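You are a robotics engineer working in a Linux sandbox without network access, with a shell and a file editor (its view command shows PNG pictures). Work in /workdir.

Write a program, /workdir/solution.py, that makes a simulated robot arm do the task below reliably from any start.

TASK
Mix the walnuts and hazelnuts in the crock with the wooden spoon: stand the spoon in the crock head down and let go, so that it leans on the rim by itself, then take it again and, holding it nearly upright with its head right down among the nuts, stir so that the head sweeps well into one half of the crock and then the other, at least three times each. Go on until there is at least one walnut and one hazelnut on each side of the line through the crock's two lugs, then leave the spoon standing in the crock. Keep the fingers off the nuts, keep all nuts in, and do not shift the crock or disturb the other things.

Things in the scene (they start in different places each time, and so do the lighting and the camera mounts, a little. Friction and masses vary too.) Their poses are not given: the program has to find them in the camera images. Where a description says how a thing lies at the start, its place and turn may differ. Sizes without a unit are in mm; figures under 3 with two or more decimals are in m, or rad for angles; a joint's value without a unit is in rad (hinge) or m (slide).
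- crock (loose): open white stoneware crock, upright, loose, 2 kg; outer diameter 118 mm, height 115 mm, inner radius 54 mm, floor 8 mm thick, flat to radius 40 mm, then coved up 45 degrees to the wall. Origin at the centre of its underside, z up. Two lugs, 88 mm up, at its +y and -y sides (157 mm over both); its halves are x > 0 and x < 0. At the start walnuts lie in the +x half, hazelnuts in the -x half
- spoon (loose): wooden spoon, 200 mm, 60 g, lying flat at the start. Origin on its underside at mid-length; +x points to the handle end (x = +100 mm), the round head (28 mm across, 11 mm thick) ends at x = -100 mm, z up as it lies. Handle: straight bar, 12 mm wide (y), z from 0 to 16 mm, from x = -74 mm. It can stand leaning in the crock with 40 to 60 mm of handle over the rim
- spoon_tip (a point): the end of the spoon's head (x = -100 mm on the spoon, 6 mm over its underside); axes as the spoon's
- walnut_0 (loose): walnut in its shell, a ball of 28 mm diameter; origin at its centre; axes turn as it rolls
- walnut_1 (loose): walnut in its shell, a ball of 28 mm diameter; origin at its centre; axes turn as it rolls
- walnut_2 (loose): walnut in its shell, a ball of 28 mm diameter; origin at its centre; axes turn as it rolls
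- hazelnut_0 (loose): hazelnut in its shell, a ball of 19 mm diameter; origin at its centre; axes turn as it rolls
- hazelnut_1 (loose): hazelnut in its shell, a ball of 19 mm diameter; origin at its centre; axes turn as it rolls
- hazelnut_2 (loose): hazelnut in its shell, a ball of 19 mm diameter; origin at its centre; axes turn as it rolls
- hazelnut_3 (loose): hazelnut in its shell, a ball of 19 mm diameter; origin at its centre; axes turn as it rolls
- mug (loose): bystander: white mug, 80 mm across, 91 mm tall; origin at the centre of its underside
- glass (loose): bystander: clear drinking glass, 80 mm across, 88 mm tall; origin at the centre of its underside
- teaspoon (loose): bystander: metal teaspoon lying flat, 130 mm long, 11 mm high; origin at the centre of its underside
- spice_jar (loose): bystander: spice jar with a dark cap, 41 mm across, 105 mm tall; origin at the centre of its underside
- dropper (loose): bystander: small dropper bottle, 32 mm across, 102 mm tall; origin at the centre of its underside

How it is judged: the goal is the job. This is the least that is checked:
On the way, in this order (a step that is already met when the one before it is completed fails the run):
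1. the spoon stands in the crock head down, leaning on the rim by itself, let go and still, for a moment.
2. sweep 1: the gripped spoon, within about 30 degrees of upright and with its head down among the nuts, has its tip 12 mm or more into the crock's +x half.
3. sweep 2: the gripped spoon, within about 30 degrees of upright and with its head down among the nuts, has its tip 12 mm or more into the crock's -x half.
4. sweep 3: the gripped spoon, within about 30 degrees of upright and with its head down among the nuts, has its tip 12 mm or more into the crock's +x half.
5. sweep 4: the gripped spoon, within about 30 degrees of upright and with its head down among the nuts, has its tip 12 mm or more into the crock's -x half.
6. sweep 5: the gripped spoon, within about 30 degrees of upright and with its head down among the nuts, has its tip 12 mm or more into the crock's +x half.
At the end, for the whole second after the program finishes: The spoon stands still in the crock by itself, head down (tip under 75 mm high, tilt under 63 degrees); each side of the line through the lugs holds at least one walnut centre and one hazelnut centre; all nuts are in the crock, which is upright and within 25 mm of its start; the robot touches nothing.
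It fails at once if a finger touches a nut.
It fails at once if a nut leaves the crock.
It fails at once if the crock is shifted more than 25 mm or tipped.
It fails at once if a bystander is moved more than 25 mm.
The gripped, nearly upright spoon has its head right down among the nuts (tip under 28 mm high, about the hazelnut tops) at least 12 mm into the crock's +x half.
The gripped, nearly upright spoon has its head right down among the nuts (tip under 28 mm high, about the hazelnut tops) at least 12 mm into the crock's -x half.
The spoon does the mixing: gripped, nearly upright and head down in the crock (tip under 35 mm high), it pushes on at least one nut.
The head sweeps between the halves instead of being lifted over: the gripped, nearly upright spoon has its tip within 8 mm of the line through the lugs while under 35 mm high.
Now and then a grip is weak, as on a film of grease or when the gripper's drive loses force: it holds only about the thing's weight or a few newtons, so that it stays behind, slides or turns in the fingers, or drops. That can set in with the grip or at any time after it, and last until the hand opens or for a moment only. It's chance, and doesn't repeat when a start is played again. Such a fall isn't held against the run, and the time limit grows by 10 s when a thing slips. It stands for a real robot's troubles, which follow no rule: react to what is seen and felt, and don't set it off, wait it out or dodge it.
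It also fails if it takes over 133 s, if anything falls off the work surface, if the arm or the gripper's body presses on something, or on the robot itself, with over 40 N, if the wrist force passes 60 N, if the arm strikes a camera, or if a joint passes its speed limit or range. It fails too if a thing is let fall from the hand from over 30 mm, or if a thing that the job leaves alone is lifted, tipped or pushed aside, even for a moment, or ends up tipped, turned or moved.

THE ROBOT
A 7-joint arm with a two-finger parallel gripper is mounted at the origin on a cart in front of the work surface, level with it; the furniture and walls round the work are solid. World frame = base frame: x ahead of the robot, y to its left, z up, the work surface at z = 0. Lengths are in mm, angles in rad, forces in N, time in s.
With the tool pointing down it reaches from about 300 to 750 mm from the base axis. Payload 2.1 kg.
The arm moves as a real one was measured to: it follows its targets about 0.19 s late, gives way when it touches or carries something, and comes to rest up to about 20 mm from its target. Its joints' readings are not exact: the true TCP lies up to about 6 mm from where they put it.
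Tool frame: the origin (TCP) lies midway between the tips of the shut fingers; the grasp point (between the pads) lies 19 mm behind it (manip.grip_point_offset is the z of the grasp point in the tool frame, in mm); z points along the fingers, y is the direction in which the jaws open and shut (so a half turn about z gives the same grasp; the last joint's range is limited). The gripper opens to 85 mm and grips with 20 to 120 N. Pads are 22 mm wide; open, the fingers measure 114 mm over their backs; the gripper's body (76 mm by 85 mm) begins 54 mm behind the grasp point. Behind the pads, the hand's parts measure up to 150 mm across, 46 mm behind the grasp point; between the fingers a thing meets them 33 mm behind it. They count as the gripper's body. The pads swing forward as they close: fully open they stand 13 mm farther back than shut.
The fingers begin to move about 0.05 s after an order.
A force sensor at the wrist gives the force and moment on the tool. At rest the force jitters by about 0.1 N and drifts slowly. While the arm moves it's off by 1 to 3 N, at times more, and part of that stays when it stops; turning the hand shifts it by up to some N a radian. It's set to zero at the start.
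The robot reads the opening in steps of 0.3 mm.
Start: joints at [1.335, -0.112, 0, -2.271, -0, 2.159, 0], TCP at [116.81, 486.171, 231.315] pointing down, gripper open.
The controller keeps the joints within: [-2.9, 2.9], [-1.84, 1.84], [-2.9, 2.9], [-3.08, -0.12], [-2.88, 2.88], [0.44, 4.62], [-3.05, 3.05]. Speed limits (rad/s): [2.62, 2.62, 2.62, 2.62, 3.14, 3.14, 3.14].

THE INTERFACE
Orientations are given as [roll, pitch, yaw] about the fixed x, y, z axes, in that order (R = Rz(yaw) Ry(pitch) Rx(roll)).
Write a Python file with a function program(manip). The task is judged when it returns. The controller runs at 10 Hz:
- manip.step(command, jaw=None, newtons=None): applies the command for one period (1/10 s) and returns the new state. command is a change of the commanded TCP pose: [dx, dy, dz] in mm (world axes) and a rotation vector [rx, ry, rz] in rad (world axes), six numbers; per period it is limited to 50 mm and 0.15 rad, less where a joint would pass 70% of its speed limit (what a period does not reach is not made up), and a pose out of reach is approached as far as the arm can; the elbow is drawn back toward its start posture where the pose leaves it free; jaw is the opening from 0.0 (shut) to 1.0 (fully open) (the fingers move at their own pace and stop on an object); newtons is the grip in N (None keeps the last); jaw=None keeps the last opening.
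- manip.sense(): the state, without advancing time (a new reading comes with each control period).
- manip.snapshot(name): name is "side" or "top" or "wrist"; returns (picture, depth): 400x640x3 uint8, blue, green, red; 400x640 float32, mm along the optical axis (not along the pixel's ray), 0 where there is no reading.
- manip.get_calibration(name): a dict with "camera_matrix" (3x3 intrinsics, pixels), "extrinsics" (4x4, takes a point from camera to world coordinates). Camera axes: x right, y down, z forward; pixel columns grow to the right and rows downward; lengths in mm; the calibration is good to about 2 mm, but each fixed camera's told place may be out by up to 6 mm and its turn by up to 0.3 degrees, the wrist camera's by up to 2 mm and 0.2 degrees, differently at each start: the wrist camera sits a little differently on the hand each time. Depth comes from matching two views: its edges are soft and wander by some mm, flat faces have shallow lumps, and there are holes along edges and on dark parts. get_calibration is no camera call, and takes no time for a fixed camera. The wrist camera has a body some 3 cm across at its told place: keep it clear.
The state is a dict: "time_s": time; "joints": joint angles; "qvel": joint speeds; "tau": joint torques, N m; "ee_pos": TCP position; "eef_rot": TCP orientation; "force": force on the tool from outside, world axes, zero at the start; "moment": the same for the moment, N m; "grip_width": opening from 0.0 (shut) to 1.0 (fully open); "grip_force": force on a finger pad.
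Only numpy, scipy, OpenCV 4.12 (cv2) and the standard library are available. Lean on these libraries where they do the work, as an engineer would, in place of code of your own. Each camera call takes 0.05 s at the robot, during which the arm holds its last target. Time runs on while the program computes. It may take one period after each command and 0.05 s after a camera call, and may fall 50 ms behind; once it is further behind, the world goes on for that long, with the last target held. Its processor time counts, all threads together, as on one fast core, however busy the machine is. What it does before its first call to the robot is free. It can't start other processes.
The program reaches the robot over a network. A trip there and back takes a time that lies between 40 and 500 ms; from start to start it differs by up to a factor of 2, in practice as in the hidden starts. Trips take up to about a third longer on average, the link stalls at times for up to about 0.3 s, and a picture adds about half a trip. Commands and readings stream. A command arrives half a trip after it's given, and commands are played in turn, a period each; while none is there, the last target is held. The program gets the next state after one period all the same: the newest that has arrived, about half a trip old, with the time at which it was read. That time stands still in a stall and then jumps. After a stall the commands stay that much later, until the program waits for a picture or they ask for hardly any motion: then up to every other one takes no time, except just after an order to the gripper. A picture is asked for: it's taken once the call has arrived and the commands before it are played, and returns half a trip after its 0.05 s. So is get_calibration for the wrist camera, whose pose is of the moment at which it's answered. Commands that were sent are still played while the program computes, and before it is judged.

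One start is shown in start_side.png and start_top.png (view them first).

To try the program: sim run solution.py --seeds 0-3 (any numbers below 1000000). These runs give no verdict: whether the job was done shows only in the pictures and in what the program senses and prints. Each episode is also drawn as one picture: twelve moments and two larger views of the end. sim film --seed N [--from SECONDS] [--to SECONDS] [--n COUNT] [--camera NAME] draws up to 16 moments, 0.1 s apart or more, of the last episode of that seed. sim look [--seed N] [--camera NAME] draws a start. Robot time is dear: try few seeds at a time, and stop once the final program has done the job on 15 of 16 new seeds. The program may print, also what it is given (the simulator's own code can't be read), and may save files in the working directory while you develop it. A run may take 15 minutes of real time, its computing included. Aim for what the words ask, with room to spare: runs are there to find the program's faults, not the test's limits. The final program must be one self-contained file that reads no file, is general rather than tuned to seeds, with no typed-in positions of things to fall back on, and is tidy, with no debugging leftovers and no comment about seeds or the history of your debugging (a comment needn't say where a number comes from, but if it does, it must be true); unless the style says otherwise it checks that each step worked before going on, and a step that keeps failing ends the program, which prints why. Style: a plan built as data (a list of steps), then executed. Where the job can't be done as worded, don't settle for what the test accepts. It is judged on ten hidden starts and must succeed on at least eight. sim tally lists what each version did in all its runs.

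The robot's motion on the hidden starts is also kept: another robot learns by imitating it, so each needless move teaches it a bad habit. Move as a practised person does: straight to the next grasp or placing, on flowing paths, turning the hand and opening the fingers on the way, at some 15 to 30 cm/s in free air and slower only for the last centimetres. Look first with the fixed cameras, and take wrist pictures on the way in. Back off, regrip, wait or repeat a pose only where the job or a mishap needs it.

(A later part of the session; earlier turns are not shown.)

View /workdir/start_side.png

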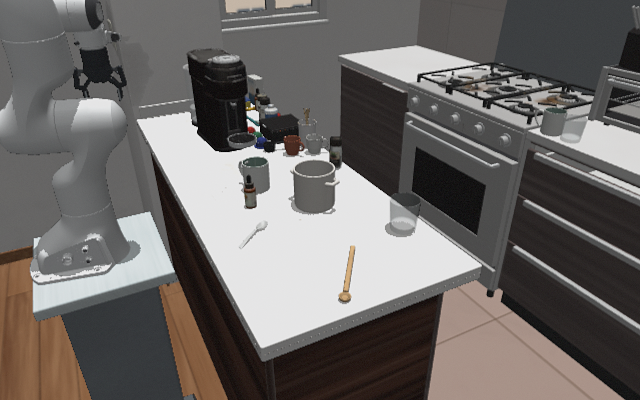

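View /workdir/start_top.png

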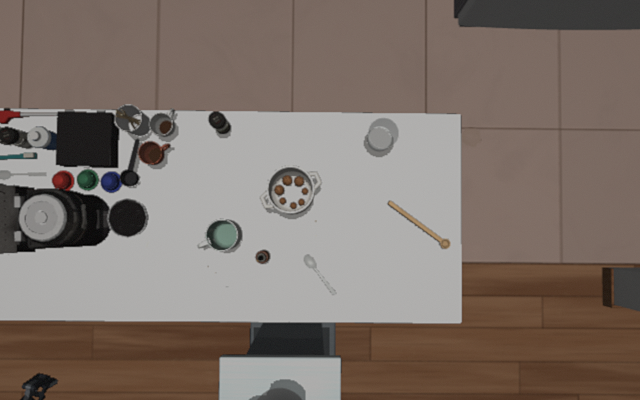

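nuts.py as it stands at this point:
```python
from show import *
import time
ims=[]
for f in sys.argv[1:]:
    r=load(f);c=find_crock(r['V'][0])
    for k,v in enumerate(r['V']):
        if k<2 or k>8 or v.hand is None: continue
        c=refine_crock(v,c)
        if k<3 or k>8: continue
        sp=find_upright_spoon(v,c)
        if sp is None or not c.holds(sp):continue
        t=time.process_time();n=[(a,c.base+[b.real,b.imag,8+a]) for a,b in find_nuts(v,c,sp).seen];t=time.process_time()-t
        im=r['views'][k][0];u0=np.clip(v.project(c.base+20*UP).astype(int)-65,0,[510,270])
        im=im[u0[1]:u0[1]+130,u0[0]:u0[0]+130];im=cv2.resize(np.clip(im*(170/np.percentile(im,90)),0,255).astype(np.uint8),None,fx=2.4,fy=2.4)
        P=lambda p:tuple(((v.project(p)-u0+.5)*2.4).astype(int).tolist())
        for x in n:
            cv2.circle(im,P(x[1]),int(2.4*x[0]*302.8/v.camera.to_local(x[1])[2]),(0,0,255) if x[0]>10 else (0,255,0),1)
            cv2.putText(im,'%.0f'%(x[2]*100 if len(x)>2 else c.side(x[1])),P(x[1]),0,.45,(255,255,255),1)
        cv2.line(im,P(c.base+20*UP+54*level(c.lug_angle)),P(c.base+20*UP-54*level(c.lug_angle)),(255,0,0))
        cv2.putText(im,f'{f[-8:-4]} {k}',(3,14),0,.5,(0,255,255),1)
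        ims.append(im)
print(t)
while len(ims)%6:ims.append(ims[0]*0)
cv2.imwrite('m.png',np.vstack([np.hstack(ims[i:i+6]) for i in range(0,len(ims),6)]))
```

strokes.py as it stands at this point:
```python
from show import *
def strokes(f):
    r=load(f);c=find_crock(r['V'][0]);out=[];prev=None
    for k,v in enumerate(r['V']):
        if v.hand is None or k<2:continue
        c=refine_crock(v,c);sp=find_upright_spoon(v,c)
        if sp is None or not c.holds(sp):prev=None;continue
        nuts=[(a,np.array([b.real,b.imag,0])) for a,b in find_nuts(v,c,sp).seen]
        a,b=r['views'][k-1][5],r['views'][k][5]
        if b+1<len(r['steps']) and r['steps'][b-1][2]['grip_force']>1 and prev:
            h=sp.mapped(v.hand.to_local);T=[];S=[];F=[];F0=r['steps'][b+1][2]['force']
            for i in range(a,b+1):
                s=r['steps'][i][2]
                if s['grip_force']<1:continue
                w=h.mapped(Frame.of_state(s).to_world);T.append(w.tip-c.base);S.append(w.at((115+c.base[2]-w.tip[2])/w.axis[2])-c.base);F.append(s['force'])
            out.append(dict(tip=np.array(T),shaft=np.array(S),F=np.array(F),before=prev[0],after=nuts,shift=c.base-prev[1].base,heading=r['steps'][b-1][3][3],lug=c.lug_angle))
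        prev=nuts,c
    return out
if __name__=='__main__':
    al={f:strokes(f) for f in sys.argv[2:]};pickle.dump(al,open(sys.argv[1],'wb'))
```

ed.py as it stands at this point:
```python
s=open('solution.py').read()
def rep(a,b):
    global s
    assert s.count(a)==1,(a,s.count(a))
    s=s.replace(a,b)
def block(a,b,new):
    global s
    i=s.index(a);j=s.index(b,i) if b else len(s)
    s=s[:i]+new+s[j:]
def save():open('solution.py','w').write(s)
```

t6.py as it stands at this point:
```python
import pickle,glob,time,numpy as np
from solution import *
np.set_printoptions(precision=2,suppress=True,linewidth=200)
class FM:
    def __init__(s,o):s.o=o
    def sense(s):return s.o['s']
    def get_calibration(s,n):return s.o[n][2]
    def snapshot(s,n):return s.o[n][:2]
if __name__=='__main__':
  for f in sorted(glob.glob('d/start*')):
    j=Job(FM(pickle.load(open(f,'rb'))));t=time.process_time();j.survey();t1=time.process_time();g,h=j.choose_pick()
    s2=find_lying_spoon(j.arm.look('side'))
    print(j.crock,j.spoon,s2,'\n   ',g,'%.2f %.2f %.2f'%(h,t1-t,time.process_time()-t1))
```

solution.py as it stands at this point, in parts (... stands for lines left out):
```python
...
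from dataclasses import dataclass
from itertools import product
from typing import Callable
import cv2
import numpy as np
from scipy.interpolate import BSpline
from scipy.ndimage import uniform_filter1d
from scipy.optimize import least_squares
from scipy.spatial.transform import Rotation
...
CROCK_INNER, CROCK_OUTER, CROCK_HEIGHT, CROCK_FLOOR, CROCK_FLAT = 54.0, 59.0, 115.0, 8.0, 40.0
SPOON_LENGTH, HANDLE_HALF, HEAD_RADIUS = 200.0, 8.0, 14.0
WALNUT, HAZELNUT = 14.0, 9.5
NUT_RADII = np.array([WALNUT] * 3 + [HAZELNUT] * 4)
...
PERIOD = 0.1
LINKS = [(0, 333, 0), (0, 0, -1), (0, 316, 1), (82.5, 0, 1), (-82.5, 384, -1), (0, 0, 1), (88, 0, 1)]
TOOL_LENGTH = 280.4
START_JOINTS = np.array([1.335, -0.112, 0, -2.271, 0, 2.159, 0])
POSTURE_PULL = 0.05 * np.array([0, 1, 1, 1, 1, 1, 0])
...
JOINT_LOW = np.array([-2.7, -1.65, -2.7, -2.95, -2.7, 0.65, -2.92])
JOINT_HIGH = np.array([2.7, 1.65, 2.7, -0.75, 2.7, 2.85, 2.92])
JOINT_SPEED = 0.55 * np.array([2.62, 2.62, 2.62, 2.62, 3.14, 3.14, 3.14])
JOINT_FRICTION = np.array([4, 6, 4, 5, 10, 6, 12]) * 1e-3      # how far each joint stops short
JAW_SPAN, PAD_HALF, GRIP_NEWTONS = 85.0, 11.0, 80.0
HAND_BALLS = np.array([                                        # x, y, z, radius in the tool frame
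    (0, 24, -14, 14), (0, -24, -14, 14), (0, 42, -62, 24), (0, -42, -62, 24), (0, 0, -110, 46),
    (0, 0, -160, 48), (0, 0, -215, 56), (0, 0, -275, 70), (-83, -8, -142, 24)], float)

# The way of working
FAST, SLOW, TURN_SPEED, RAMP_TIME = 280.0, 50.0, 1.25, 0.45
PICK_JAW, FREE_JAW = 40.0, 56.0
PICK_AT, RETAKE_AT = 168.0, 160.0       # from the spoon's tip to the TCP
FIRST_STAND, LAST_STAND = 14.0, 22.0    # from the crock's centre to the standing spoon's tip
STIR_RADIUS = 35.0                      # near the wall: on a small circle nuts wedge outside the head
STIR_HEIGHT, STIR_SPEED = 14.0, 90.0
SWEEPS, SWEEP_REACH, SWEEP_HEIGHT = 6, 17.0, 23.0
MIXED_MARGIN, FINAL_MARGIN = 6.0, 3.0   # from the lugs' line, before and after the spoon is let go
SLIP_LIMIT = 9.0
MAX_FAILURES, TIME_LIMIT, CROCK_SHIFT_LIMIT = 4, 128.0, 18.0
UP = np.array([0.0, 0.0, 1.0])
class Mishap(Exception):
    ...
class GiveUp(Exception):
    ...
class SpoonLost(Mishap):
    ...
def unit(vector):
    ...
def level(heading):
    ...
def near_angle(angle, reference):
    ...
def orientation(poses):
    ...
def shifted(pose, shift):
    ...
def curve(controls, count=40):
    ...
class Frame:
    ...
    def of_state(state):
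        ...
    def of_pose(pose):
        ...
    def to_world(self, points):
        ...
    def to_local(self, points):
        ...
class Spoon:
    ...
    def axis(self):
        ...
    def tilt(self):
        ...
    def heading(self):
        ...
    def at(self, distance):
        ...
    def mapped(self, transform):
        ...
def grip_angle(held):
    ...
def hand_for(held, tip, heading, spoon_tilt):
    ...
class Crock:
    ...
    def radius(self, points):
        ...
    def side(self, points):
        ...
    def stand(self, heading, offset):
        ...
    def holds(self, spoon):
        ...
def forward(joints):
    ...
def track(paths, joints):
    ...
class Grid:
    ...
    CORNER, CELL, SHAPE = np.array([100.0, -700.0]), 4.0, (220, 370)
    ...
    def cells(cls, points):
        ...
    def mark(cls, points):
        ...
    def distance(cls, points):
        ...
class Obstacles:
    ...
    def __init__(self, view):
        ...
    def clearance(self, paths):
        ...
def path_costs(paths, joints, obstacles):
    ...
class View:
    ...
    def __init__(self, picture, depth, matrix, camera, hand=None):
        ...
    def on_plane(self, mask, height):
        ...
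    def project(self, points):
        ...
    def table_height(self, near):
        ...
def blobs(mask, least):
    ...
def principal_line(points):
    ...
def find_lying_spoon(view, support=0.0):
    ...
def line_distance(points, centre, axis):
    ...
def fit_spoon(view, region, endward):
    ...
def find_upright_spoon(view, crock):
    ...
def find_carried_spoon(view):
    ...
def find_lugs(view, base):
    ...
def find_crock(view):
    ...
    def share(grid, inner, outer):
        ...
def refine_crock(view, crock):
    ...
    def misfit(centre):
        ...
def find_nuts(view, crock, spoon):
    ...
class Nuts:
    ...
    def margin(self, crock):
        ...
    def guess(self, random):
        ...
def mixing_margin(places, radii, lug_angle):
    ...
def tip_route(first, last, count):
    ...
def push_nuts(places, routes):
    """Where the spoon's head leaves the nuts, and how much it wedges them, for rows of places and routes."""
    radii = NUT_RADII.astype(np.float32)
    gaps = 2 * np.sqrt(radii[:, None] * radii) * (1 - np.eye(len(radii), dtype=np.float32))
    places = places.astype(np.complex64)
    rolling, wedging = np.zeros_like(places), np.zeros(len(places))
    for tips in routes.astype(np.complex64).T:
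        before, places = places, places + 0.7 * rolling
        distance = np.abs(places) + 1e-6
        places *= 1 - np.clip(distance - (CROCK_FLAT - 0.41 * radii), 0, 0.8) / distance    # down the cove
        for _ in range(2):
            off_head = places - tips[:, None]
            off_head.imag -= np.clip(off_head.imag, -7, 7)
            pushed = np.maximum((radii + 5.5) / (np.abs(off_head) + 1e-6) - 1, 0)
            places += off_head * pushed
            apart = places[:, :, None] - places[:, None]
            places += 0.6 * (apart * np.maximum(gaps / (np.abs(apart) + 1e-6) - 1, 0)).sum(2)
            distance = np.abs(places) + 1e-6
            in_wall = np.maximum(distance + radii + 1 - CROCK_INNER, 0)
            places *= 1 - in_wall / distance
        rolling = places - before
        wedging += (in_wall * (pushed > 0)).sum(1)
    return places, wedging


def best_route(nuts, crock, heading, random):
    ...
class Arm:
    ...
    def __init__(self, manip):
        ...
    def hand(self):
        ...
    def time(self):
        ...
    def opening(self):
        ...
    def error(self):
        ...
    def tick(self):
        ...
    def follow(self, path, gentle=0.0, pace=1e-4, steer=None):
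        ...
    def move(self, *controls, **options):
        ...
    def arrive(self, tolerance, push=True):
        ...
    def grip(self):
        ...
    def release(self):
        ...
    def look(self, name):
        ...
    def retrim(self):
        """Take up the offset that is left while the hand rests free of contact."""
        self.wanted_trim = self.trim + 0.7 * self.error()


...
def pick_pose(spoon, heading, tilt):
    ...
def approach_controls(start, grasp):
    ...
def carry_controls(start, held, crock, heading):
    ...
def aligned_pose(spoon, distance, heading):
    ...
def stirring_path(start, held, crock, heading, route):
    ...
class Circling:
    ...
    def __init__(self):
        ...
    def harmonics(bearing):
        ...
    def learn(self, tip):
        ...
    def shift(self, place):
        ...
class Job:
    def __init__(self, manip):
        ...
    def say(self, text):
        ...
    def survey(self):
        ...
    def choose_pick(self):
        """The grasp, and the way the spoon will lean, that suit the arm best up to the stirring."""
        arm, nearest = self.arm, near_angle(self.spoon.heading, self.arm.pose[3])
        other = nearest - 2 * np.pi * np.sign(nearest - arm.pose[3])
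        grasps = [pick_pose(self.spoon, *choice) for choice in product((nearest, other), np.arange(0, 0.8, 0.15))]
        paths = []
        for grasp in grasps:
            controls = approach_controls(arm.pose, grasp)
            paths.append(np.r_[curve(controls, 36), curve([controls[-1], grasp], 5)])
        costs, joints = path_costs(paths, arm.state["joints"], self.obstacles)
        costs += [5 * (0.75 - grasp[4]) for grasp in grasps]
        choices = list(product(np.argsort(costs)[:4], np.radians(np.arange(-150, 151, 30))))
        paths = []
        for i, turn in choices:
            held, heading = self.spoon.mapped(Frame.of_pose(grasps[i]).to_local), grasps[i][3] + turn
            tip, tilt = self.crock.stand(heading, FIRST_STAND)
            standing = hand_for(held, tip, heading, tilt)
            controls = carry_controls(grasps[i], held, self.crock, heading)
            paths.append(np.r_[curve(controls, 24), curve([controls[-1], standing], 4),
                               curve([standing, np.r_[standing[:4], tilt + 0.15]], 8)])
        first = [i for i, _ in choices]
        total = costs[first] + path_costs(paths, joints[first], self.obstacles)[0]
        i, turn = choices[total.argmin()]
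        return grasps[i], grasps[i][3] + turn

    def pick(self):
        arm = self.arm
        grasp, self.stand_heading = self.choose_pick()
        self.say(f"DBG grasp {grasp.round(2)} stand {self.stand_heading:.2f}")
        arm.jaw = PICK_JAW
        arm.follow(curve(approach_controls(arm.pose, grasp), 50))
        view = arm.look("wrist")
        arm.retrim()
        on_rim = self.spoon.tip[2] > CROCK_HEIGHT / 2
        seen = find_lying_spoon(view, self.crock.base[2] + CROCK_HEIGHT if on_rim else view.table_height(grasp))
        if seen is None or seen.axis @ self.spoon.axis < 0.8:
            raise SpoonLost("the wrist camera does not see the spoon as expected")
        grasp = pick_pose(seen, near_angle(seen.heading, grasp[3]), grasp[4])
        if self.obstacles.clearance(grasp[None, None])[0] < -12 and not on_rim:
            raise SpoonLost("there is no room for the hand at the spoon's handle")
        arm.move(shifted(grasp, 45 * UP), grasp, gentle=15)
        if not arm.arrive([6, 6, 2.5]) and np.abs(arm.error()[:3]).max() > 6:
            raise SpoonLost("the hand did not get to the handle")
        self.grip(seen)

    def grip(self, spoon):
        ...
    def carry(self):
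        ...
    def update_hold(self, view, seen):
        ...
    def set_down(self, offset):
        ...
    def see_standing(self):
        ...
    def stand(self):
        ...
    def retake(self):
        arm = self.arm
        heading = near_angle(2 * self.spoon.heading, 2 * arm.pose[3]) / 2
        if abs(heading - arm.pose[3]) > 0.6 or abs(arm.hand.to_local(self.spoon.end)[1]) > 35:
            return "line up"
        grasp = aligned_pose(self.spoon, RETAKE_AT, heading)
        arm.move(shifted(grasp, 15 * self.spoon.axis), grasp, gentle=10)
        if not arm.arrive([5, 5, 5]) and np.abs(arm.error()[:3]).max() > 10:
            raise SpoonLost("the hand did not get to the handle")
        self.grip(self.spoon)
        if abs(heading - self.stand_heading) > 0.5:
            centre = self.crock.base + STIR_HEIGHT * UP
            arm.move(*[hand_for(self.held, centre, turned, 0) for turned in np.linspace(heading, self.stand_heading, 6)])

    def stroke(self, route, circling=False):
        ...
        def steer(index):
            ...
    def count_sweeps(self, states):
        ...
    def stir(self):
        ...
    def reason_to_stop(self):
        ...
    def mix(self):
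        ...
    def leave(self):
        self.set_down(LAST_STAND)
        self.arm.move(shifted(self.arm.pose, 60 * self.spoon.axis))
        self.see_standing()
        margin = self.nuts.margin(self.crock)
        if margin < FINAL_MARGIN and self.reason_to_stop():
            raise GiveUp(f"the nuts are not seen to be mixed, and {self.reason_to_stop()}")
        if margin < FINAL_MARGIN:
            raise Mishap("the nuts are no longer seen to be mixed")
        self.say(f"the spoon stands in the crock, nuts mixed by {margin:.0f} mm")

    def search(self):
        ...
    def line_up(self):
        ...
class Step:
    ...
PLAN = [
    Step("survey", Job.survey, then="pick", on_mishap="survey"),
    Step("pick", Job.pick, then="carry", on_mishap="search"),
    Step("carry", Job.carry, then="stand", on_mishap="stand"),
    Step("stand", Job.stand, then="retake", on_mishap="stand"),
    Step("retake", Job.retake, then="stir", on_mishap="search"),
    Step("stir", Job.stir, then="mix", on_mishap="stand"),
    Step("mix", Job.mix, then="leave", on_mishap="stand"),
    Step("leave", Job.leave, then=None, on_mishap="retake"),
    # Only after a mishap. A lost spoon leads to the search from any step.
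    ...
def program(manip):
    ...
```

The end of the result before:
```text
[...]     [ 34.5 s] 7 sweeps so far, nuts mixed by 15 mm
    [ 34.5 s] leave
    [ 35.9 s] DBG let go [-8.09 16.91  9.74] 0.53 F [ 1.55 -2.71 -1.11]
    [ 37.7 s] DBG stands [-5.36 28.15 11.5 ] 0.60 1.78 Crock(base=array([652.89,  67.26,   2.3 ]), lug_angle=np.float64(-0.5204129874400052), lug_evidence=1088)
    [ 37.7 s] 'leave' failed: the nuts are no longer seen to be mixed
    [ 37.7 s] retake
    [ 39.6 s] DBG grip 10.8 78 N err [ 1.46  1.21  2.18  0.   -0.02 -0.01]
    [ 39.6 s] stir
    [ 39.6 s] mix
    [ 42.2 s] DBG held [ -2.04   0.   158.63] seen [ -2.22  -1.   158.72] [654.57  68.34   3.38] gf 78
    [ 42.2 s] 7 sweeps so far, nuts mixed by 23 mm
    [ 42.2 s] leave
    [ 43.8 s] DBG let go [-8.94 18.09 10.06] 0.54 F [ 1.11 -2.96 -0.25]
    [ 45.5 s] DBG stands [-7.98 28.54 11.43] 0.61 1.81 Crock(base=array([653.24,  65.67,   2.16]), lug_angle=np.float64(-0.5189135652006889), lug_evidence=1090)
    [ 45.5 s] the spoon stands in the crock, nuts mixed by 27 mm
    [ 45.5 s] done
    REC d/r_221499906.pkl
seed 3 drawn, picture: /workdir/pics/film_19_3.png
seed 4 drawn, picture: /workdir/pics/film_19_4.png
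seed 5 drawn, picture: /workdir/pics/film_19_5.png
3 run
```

```bash
cd /workdir; F="d/r_221479966.pkl d/r_221495117.pkl d/r_221499906.pkl"; sed -i 's/ or k>8//g' nuts.py; python3 nuts.py $F; python3 strokes.py s2.pkl $F; cat > plot.py <<'E'
import pickle,sys,numpy as np,cv2
al=pickle.load(open(sys.argv[1],'rb'));rows=[];mx=int(sys.argv[2])
for f,S in al.items():
    ims=[]
    for s in S[:mx]:
        im=np.full((300,300,3),255,np.uint8);e=np.exp(-1j*s['heading'])
        P=lambda p:(lambda z:(int(150-z.imag*2.6),int(150-z.real*2.6)))((p[0]+1j*p[1])*e)
        for r in (54,35):cv2.circle(im,(150,150),int(r*2.6),(180,180,180))
        for r,p in s['before']:cv2.circle(im,P(p),int(r*2.6),(200,220,200))
        for r,p in s['after']:cv2.circle(im,P(p),int(r*2.6),(0,120,0))
        l=54*np.array([np.cos(s['lug']),np.sin(s['lug'])]);cv2.line(im,P(l),P(-l),(255,0,0))
        F=np.linalg.norm(s['F']-s['F'][-1],axis=1)
        for i in range(len(F)-1):cv2.line(im,P(s['tip'][i]),P(s['tip'][i+1]),(0,0,255) if F[i]>2.5 else (0,0,0),1,16)
        cv2.putText(im,f[-8:-4]+' z %.0f %.0f %.0f sh %.0f F %.1f'%(*np.percentile(s['tip'][:,2],[0,50,100]),np.hypot(*s['shaft'][12:,:2].T).max(),F.max()),(2,12),0,.42,(0,0,0))
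        ims.append(im)
    rows+=ims
while len(rows)%6:rows.append(rows[0]*0)
cv2.imwrite('m1.png',np.vstack([np.hstack(rows[i:i+6]) for i in range(0,len(rows),6)]))
E
python3 plot.py s2.pkl 6
```

View /workdir/m.png

View /workdir/m1.png

```text
0.12686309999999956
```

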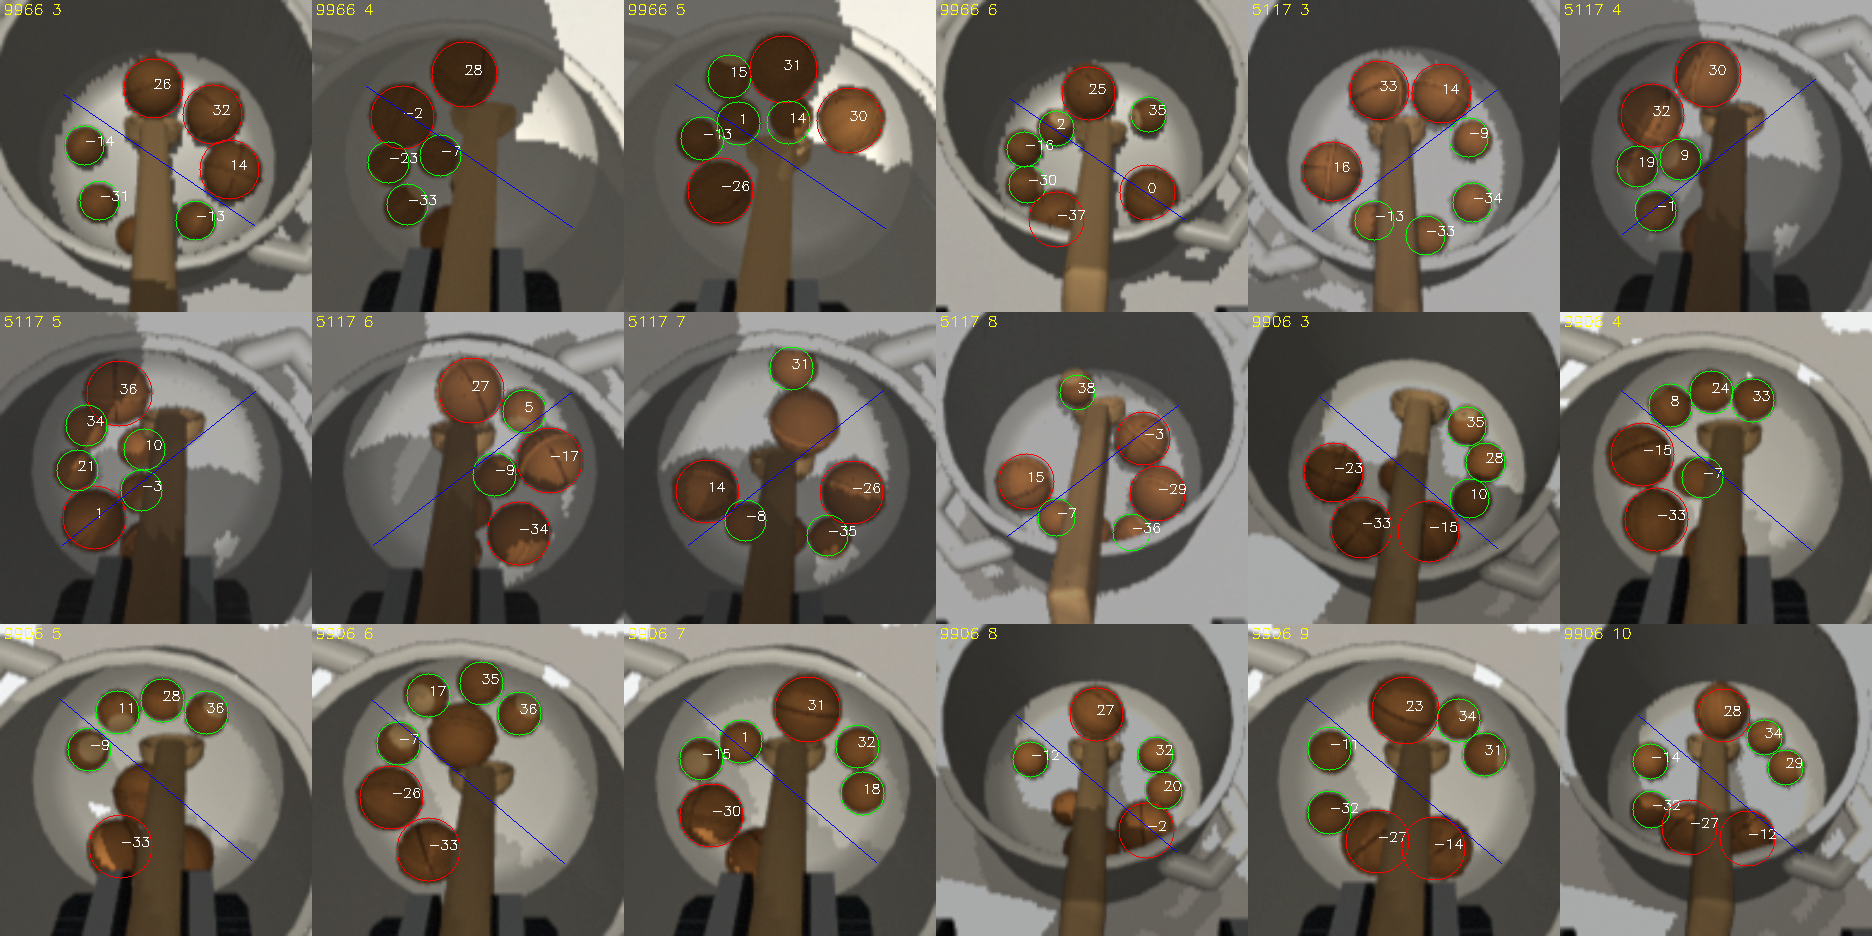

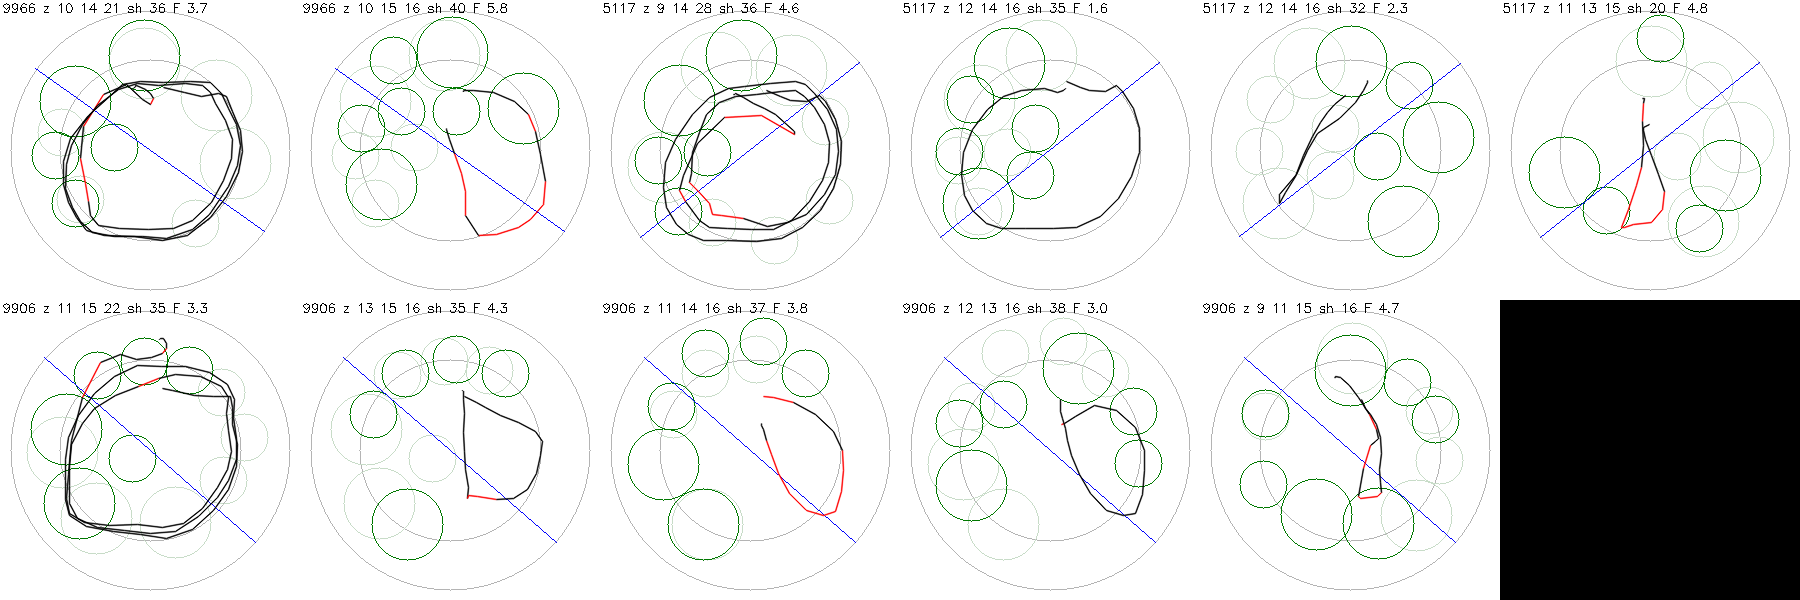

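```bash
cd /workdir; cat > edit5.py <<'E'
from ed import *
rep('wedging += (in_wall * (pushed > 0)).sum(1)','wedging += in_wall.sum(1)')
rep('''            pushed = np.maximum((radii + 5.5) / (np.abs(off_head) + 1e-6) - 1, 0)
            places += off_head * pushed
''','''            places += off_head * np.maximum((radii + 5.5) / (np.abs(off_head) + 1e-6) - 1, 0)
''')
rep('LAST_STAND = 14.0, 22.0','LAST_STAND = 14.0, 20.0')
rep('''        self.arm.move(shifted(self.arm.pose, 60 * self.spoon.axis))
''','''        pose = self.arm.pose
        self.arm.move(shifted(pose, 25 * self.spoon.axis), np.r_[pose[:3] + 70 * UP - 10 * level(pose[3]), pose[3], 0.2])
''')
rep('abs(arm.hand.to_local(self.spoon.end)[1]) > 35','abs(arm.hand.to_local(self.spoon.end)[1]) > 20')
rep('''        arm.move(shifted(grasp, 15 * self.spoon.axis), grasp, gentle=10)
''','''        behind = max(15, 0.6 * np.linalg.norm(grasp[:3] - arm.pose[:3]))
        arm.move(shifted(grasp, behind * self.spoon.axis), grasp, gentle=10)
''')
save()
E
python3 edit5.py; cat > t11.py <<'E'
from t6 import *
j=Job(FM(pickle.load(open(sorted(glob.glob('d/start*'))[3],'rb'))));j.survey()
for mid,cr in (((520,-300),(690,-30)),((430,-380),(550,60)),((420,-220),(690,-30)),((580,-370),(560,-80))):
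  j.crock.base=np.r_[cr,0.];print(mid,cr)
  for h in np.radians(np.arange(-180,180,15)):
    m=np.r_[mid,8.];j.spoon=Spoon(m+100*level(h),m-100*level(h));g,sh=j.choose_pick()
    c=approach_controls(j.arm.pose,g);held=j.spoon.mapped(Frame.of_pose(g).to_local);cc=carry_controls(g,held,j.crock,sh);tip,t=j.crock.stand(sh,14);st=hand_for(held,tip,sh,t)
    p=np.r_[curve(c,45),curve([c[-1],g],20),curve(cc,35),curve([cc[-1],st],15),curve([st,np.r_[st[:4],t+.15]],15)]
    a=track(p[None],j.arm.state['joints'])[0][0];ex=np.maximum(np.maximum(JOINT_LOW-a,a-JOINT_HIGH),0).max(0)
    print('  %4.0f'%np.degrees(h),'head %.2f tilt %.2f turn %.1f'%(g[3],g[4],sh-g[3]),'travel %.1f'%np.linalg.norm(np.diff(a,axis=0),axis=1).sum(),'clr %.0f'%j.obstacles.clearance(p[None])[0],ex if ex.any() else '')
E
OMP_NUM_THREADS=1 python3 t11.py
```

```text
(520, -300) (690, -30)
  -180 head 3.14 tilt 0.45 turn 1.6 travel 7.5 clr 24 
  -165 head 3.40 tilt 0.30 turn 1.0 travel 7.1 clr 34 
  -150 head 3.67 tilt 0.30 turn 1.0 travel 6.7 clr 38 
  -135 head 3.93 tilt 0.60 turn 0.5 travel 6.2 clr 25 
  -120 head 4.19 tilt 0.60 turn 0.5 travel 6.1 clr 38 
  -105 head 4.45 tilt 0.75 turn 0.0 travel 6.3 clr 25 
   -90 head 4.71 tilt 0.75 turn 0.0 travel 7.0 clr 43 
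   -75 head 4.97 tilt 0.75 turn -0.5 travel 8.4 clr 43 
   -60 head 5.24 tilt 0.75 turn -0.5 travel 9.9 clr 43 
   -45 head 5.50 tilt 0.75 turn -1.0 travel 12.1 clr 43 [0.   0.   0.   0.   0.   0.11 0.  ]
   -30 head -0.52 tilt 0.00 turn 2.1 travel 10.2 clr 16 [0.   0.   0.   0.   0.   0.   0.13]
   -15 head -0.26 tilt 0.00 turn 1.6 travel 9.7 clr 21 
     0 head 0.00 tilt 0.75 turn 1.6 travel 10.9 clr 43 
    15 head 0.26 tilt 0.75 turn 1.0 travel 9.6 clr 43 
    30 head 0.52 tilt 0.75 turn 1.0 travel 8.4 clr 43 
    45 head 0.79 tilt 0.75 turn 1.0 travel 8.1 clr 43 [0. 0. 0. 0. 0. 0. 0.]
    60 head 1.05 tilt 0.75 turn 0.5 travel 7.5 clr 43 
    75 head 1.31 tilt 0.75 turn 0.5 travel 7.7 clr 43 [0. 0. 0. 0. 0. 0. 0.]
    90 head 1.57 tilt 0.75 turn 0.0 travel 7.9 clr 43 
   105 head 1.83 tilt 0.60 turn 0.0 travel 8.5 clr 42 [0. 0. 0. 0. 0. 0. 0.]
   120 head 2.09 tilt 0.45 turn -0.5 travel 8.2 clr 42 
   135 head 2.36 tilt 0.45 turn -0.5 travel 8.8 clr 42 [0.   0.   0.   0.01 0.   0.   0.  ]
   150 head 2.62 tilt 0.30 turn 2.1 travel 8.1 clr 40 
   165 head 2.88 tilt 0.45 turn 1.6 travel 8.2 clr 42 
(430, -380) (550, 60)
  -180 head 3.14 tilt 0.60 turn 1.6 travel 8.0 clr 32 
  -165 head 3.40 tilt 0.75 turn 1.0 travel 7.4 clr 42 
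  -150 head 3.67 tilt 0.75 turn 1.0 travel 6.7 clr 36 
  -135 head 3.93 tilt 0.75 turn 0.5 travel 6.3 clr 55 
  -120 head 4.19 tilt 0.75 turn 0.5 travel 6.5 clr 36 
  -105 head 4.45 tilt 0.75 turn 0.0 travel 7.1 clr 55 
   -90 head 4.71 tilt 0.75 turn 0.0 travel 8.1 clr 36 
   -75 head 4.97 tilt 0.75 turn 0.0 travel 9.7 clr 43 
   -60 head 5.24 tilt 0.75 turn -0.5 travel 11.5 clr 36 [0.   0.   0.   0.   0.   0.06 0.  ]
   -45 head -0.79 tilt 0.00 turn 2.6 travel 10.7 clr 19 [0.  0.  0.  0.  0.  0.  0.2]
   -30 head -0.52 tilt 0.00 turn 2.1 travel 10.0 clr 35 
   -15 head -0.26 tilt 0.15 turn 2.1 travel 10.0 clr 42 [0.   0.   0.   0.   0.   0.03 0.  ]
     0 head 0.00 tilt 0.75 turn 1.6 travel 10.4 clr 66 
    15 head 0.26 tilt 0.75 turn 1.6 travel 9.1 clr 56 
    30 head 0.52 tilt 0.75 turn 1.6 travel 8.5 clr 50 
    45 head 0.79 tilt 0.75 turn 1.0 travel 8.2 clr 56 
    60 head 1.05 tilt 0.75 turn 1.0 travel 8.2 clr 50 
    75 head 1.31 tilt 0.75 turn 0.5 travel 8.5 clr 56 
    90 head 1.57 tilt 0.75 turn 0.5 travel 9.1 clr 50 [0.   0.   0.   0.01 0.   0.   0.  ]
   105 head 1.83 tilt 0.60 turn 0.0 travel 9.3 clr 55 
   120 head 2.09 tilt 0.45 turn -0.5 travel 9.3 clr 62 
   135 head 2.36 tilt 0.45 turn -0.5 travel 9.3 clr 55 
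   150 head 2.62 tilt 0.45 turn 2.1 travel 8.9 clr 32 
   165 head 2.88 tilt 0.45 turn 2.1 travel 8.5 clr 40 
(420, -220) (690, -30)
  -180 head 3.14 tilt 0.75 turn 1.6 travel 6.8 clr 22 
  -165 head 3.40 tilt 0.75 turn 1.0 travel 6.3 clr 35 
  -150 head 3.67 tilt 0.60 turn 1.0 travel 6.3 clr 42 
  -135 head 3.93 tilt 0.75 turn 0.5 travel 5.9 clr 22 
  -120 head 4.19 tilt 0.75 turn 0.5 travel 6.2 clr 43 
  -105 head 4.45 tilt 0.60 turn 0.0 travel 7.0 clr 36 
   -90 head 4.71 tilt 0.60 turn 0.0 travel 7.8 clr 29 
   -75 head 4.97 tilt 0.75 turn -0.5 travel 8.7 clr 25 
   -60 head 5.24 tilt 0.75 turn -0.5 travel 10.1 clr 43 
   -45 head 5.50 tilt 0.75 turn -1.0 travel 12.1 clr 43 [0.   0.   0.   0.04 0.   0.   0.  ]
   -30 head -0.52 tilt 0.00 turn 2.1 travel 10.7 clr 16 [0.   0.   0.   0.   0.   0.01 0.3 ]
   -15 head -0.26 tilt 0.00 turn 1.6 travel 10.4 clr 21 [0.   0.   0.   0.   0.   0.01 0.02]
     0 head 0.00 tilt 0.00 turn 1.6 travel 9.8 clr 16 [0. 0. 0. 0. 0. 0. 0.]
    15 head 0.26 tilt 0.00 turn 1.0 travel 9.8 clr 21 
    30 head 0.52 tilt 0.75 turn 1.0 travel 9.6 clr 43 
    45 head 0.79 tilt 0.75 turn 1.0 travel 8.8 clr 43 [0. 0. 0. 0. 0. 0. 0.]
    60 head 1.05 tilt 0.75 turn 0.5 travel 8.0 clr 43 
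    75 head 1.31 tilt 0.75 turn 0.5 travel 7.8 clr 43 [0. 0. 0. 0. 0. 0. 0.]
    90 head 1.57 tilt 0.75 turn 0.0 travel 7.5 clr 43 
   105 head 1.83 tilt 0.75 turn 0.0 travel 7.6 clr 43 [0. 0. 0. 0. 0. 0. 0.]
   120 head 2.09 tilt 0.75 turn -0.5 travel 7.4 clr 43 
   135 head 2.36 tilt 0.75 turn -0.5 travel 7.6 clr 43 [0. 0. 0. 0. 0. 0. 0.]
   150 head 2.62 tilt 0.75 turn -1.0 travel 7.5 clr 43 
   165 head 2.88 tilt 0.75 turn 1.6 travel 7.1 clr 35 
(580, -370) (560, -80)
  -180 head 3.14 tilt 0.15 turn 1.6 travel 8.6 clr 42 
  -165 head 3.40 tilt 0.30 turn 1.0 travel 8.7 clr 37 [0.   0.   0.   0.01 0.   0.   0.  ]
  -150 head 3.67 tilt 0.30 turn 1.0 travel 7.8 clr 22 
  -135 head 3.93 tilt 0.30 turn 0.5 travel 7.5 clr 20 
  -120 head 4.19 tilt 0.30 turn 0.5 travel 7.2 clr 27 
  -105 head 4.45 tilt 0.75 turn 0.0 travel 6.4 clr 23 
   -90 head 4.71 tilt 0.75 turn 0.0 travel 7.0 clr 47 
   -75 head 4.97 tilt 0.75 turn -0.5 travel 8.1 clr 50 
   -60 head 5.24 tilt 0.15 turn -0.5 travel 9.0 clr 52 
   -45 head 5.50 tilt 0.15 turn -0.5 travel 9.5 clr 62 [0.   0.   0.   0.   0.   0.   0.12]
   -30 head -0.52 tilt 0.15 turn 1.6 travel 9.8 clr 41 [0.   0.   0.   0.   0.   0.   0.04]
   -15 head -0.26 tilt 0.75 turn 1.6 travel 11.0 clr 66 [0.   0.   0.   0.   0.   0.01 0.  ]
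     0 head 0.00 tilt 0.75 turn 1.6 travel 9.7 clr 66 
    15 head 0.26 tilt 0.75 turn 1.0 travel 8.7 clr 63 
    30 head 0.52 tilt 0.75 turn 1.0 travel 8.1 clr 60 
    45 head 0.79 tilt 0.75 turn 0.5 travel 8.0 clr 58 
    60 head 1.05 tilt 0.75 turn 0.5 travel 8.1 clr 54 
    75 head 1.31 tilt 0.60 turn 0.0 travel 8.8 clr 48 
    90 head 1.57 tilt 0.30 turn 0.0 travel 8.9 clr 47 
   105 head 1.83 tilt 0.15 turn -0.5 travel 8.9 clr 49 
   120 head 2.09 tilt 0.15 turn -0.5 travel 9.4 clr 47 
   135 head 2.36 tilt 0.15 turn -1.0 travel 9.7 clr 43 
   150 head 2.62 tilt 0.15 turn 2.1 travel 9.6 clr 43 
   165 head 2.88 tilt 0.15 turn 1.6 travel 9.2 clr 40
```

```bash
cd /workdir; cat > edit6.py <<'E'
from ed import *
rep('''        grasps = [pick_pose(self.spoon, *choice) for choice in product((nearest, other), np.arange(0, 0.8, 0.15))]
''','''        # At the end of the last joint's range the jaws may stand a little askew; they turn the spoon as they shut.
        options = list(product((nearest, other), (0, -0.12, 0.12, -0.24, 0.24), np.arange(0, 0.8, 0.15)))
        grasps = [pick_pose(self.spoon, heading + skew, tilt) for heading, skew, tilt in options]
''')
rep('costs += [5 * (0.75 - grasp[4]) for grasp in grasps]','costs += [15 * abs(skew) - 4 * tilt for _, skew, tilt in options]')
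rep('np.argsort(costs)[:4]','np.argsort(costs)[:6]')
rep('pick_pose(seen, near_angle(seen.heading, grasp[3]), grasp[4])','pick_pose(seen, grasp[3] + near_angle(seen.heading - self.spoon.heading, 0), grasp[4])')
rep('self.wanted_trim = self.trim + 0.7 * self.error()','''error, most = self.error(), np.array([2, 2, 2, 0.005, 0.005, 0.005])
        self.wanted_trim = self.trim + error - np.clip(0.3 * error, -most, most)''')
rep('"""Take up the offset that is left while the hand rests free of contact."""','"""Take up the offset of the resting, free hand, less the small part that is friction."""')
save()
E
python3 edit6.py; sed -i "s/print('  %4.0f'/-70<np.degrees(h)<10 and print('  %4.0f'/; s/np.arange(-180,180,15)/np.arange(-65,10,8)/" t11.py;  OMP_NUM_THREADS=1 python3 t11.py
cat > seeds.py <<'E'
import subprocess,cv2,numpy as np
for s in range(100,140):
    f=subprocess.run(f'sim look --seed {s} --camera top',shell=True,capture_output=True,text=True).stdout.split()[-1]
    p=cv2.imread(f);h=cv2.cvtColor(p,cv2.COLOR_BGR2HSV);m=(h[...,1]>60)&(h[...,0]>12)&(h[...,0]<30)&(h[...,2]>90);m[:110]=0;m[312:]=0;m[:,:300]=0;m[:,462:]=0
    n,l,st,_=cv2.connectedComponentsWithStats(m.astype(np.uint8));v,u=np.nonzero(l==1+st[1:,4].argmax())
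    P=np.c_[545-(v-205)*2.66,-82-(u-321)*2.66];c=P.mean(0);a=np.linalg.eigh(np.cov(P.T))[1][:,1];t=(P-c)@a;w=(P-c)@[-a[1],a[0]]
    if w[t<t.min()+28].std()>w[t>t.max()-28].std():a=-a
    g=c-70*a;print(s,c.round(),'rel %.0f'%((np.degrees(np.arctan2(a[1],a[0])-np.arctan2(g[1],g[0]))+180)%360-180),len(v))
E
python3 seeds.py
```

```text
(520, -300) (690, -30)
   -65 head 5.15 tilt 0.75 turn -0.5 travel 9.3 clr 43 
   -57 head 5.29 tilt 0.75 turn -0.5 travel 10.3 clr 43 
   -49 head 5.31 tilt 0.75 turn -0.5 travel 10.5 clr 42 
   -41 head 5.33 tilt 0.75 turn -0.5 travel 10.7 clr 39 
   -33 head -0.34 tilt 0.00 turn 2.1 travel 10.2 clr 21 
   -25 head -0.44 tilt 0.00 turn 2.1 travel 10.2 clr 16 [0.   0.   0.   0.   0.   0.   0.04]
   -17 head -0.30 tilt 0.00 turn 1.6 travel 9.9 clr 19 
    -9 head -0.16 tilt 0.15 turn 1.6 travel 9.5 clr 37 [0.   0.   0.   0.   0.   0.02 0.  ]
    -1 head -0.02 tilt 0.75 turn 1.6 travel 11.0 clr 43 
     7 head 0.12 tilt 0.75 turn 1.6 travel 10.2 clr 43 
(430, -380) (550, 60)
   -65 head 5.15 tilt 0.75 turn -0.5 travel 10.8 clr 41 
   -57 head 5.17 tilt 0.75 turn -0.5 travel 11.1 clr 36 [0. 0. 0. 0. 0. 0. 0.]
   -49 head 5.19 tilt 0.75 turn -0.5 travel 11.4 clr 34 [0.   0.   0.   0.   0.   0.03 0.  ]
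   -41 head -0.60 tilt 0.00 turn 2.1 travel 10.2 clr 25 [0.   0.   0.   0.   0.   0.   0.02]
   -33 head -0.58 tilt 0.00 turn 2.1 travel 10.1 clr 41 
   -25 head -0.44 tilt 0.00 turn 2.1 travel 9.9 clr 28 
   -17 head -0.30 tilt 0.00 turn 2.1 travel 9.9 clr 21 
    -9 head -0.16 tilt 0.15 turn 1.6 travel 9.8 clr 64 [0. 0. 0. 0. 0. 0. 0.]
    -1 head -0.02 tilt 0.75 turn 1.6 travel 10.6 clr 66 
     7 head 0.12 tilt 0.75 turn 1.6 travel 9.7 clr 59 
(420, -220) (690, -30)
   -65 head 5.15 tilt 0.75 turn -0.5 travel 9.6 clr 43 
   -57 head 5.29 tilt 0.75 turn -0.5 travel 10.5 clr 43 
   -49 head 5.43 tilt 0.75 turn -1.0 travel 11.7 clr 43 [0.   0.   0.   0.02 0.   0.   0.  ]
   -41 head 5.45 tilt 0.75 turn -1.0 travel 11.8 clr 42 [0.   0.   0.   0.03 0.   0.   0.  ]
   -33 head 5.47 tilt 0.75 turn -1.0 travel 12.0 clr 39 [0.   0.   0.   0.05 0.   0.   0.  ]
   -25 head -0.20 tilt 0.00 turn 1.6 travel 10.2 clr 17 [0.   0.   0.   0.   0.   0.01 0.  ]
   -17 head -0.18 tilt 0.00 turn 2.1 travel 11.0 clr 18 [0.   0.   0.   0.04 0.   0.01 0.  ]
    -9 head -0.16 tilt 0.00 turn 1.6 travel 10.1 clr 17 [0.   0.   0.   0.   0.   0.01 0.  ]
    -1 head -0.02 tilt 0.00 turn 1.6 travel 9.8 clr 16 [0. 0. 0. 0. 0. 0. 0.]
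     7 head 0.12 tilt 0.00 turn 1.6 travel 9.8 clr 16 
(580, -370) (560, -80)
   -65 head 5.15 tilt 0.15 turn -0.5 travel 8.8 clr 50 
   -57 head 5.29 tilt 0.15 turn -0.5 travel 9.0 clr 55 
   -49 head 5.31 tilt 0.15 turn -0.5 travel 9.2 clr 65 
   -41 head 5.33 tilt 0.15 turn -0.5 travel 9.3 clr 59 
   -33 head -0.58 tilt 0.15 turn 2.1 travel 10.3 clr 57 [0.   0.   0.   0.   0.   0.   0.09]
   -25 head -0.44 tilt 0.15 turn 1.6 travel 9.7 clr 45 
   -17 head -0.30 tilt 0.15 turn 1.6 travel 9.5 clr 51 
    -9 head -0.16 tilt 0.75 turn 1.6 travel 10.4 clr 66 
    -1 head -0.02 tilt 0.75 turn 1.6 travel 9.8 clr 66 
     7 head 0.12 tilt 0.75 turn 1.0 travel 9.3 clr 66 
100 [ 499. -264.] rel -52 314
101 [ 398. -333.] rel -20 351
102 [ 486. -302.] rel 121 306
103 [ 509. -253.] rel 169 331
104 [ 563. -204.] rel 105 352
105 [ 444. -314.] rel 49 357
106 [ 526. -259.] rel 141 332
107 [ 445. -279.] rel -35 333
108 [ 559. -278.] rel -28 334
109 [ 394. -330.] rel 93 354
110 [ 563. -286.] rel -137 273
111 [ 536. -320.] rel 120 367
112 [ 543. -303.] rel 69 369
113 [ 632. -155.] rel 89 310
114 [ 514. -280.] rel 84 335
115 [ 503. -253.] rel 27 333
116 [ 495. -281.] rel -152 326
117 [ 442. -237.] rel -98 323
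118 [ 559. -302.] rel 150 308
119 [ 532. -325.] rel 110 320
120 [ 581. -222.] rel 95 347
121 [ 589. -319.] rel -145 317
122 [ 572. -366.] rel -122 320
123 [ 520. -278.] rel 159 355
124 [ 602. -209.] rel -176 320
125 [ 556. -230.] rel -105 320
126 [ 438. -285.] rel -170 356
127 [ 552. -382.] rel -180 333
128 [ 558. -326.] rel -62 338
129 [ 457. -348.] rel 40 301
130 [ 485. -326.] rel 12 328
131 [ 535. -306.] rel -63 345
132 [ 603. -264.] rel -177 345
133 [ 440. -310.] rel -73 323
134 [ 602. -363.] rel 158 359
135 [ 424. -311.] rel 2 394
136 [ 495. -366.] rel 13 334
137 [ 635. -257.] rel -113 346
138 [ 525. -292.] rel -171 299
139 [ 435. -390.] rel -103 347
```

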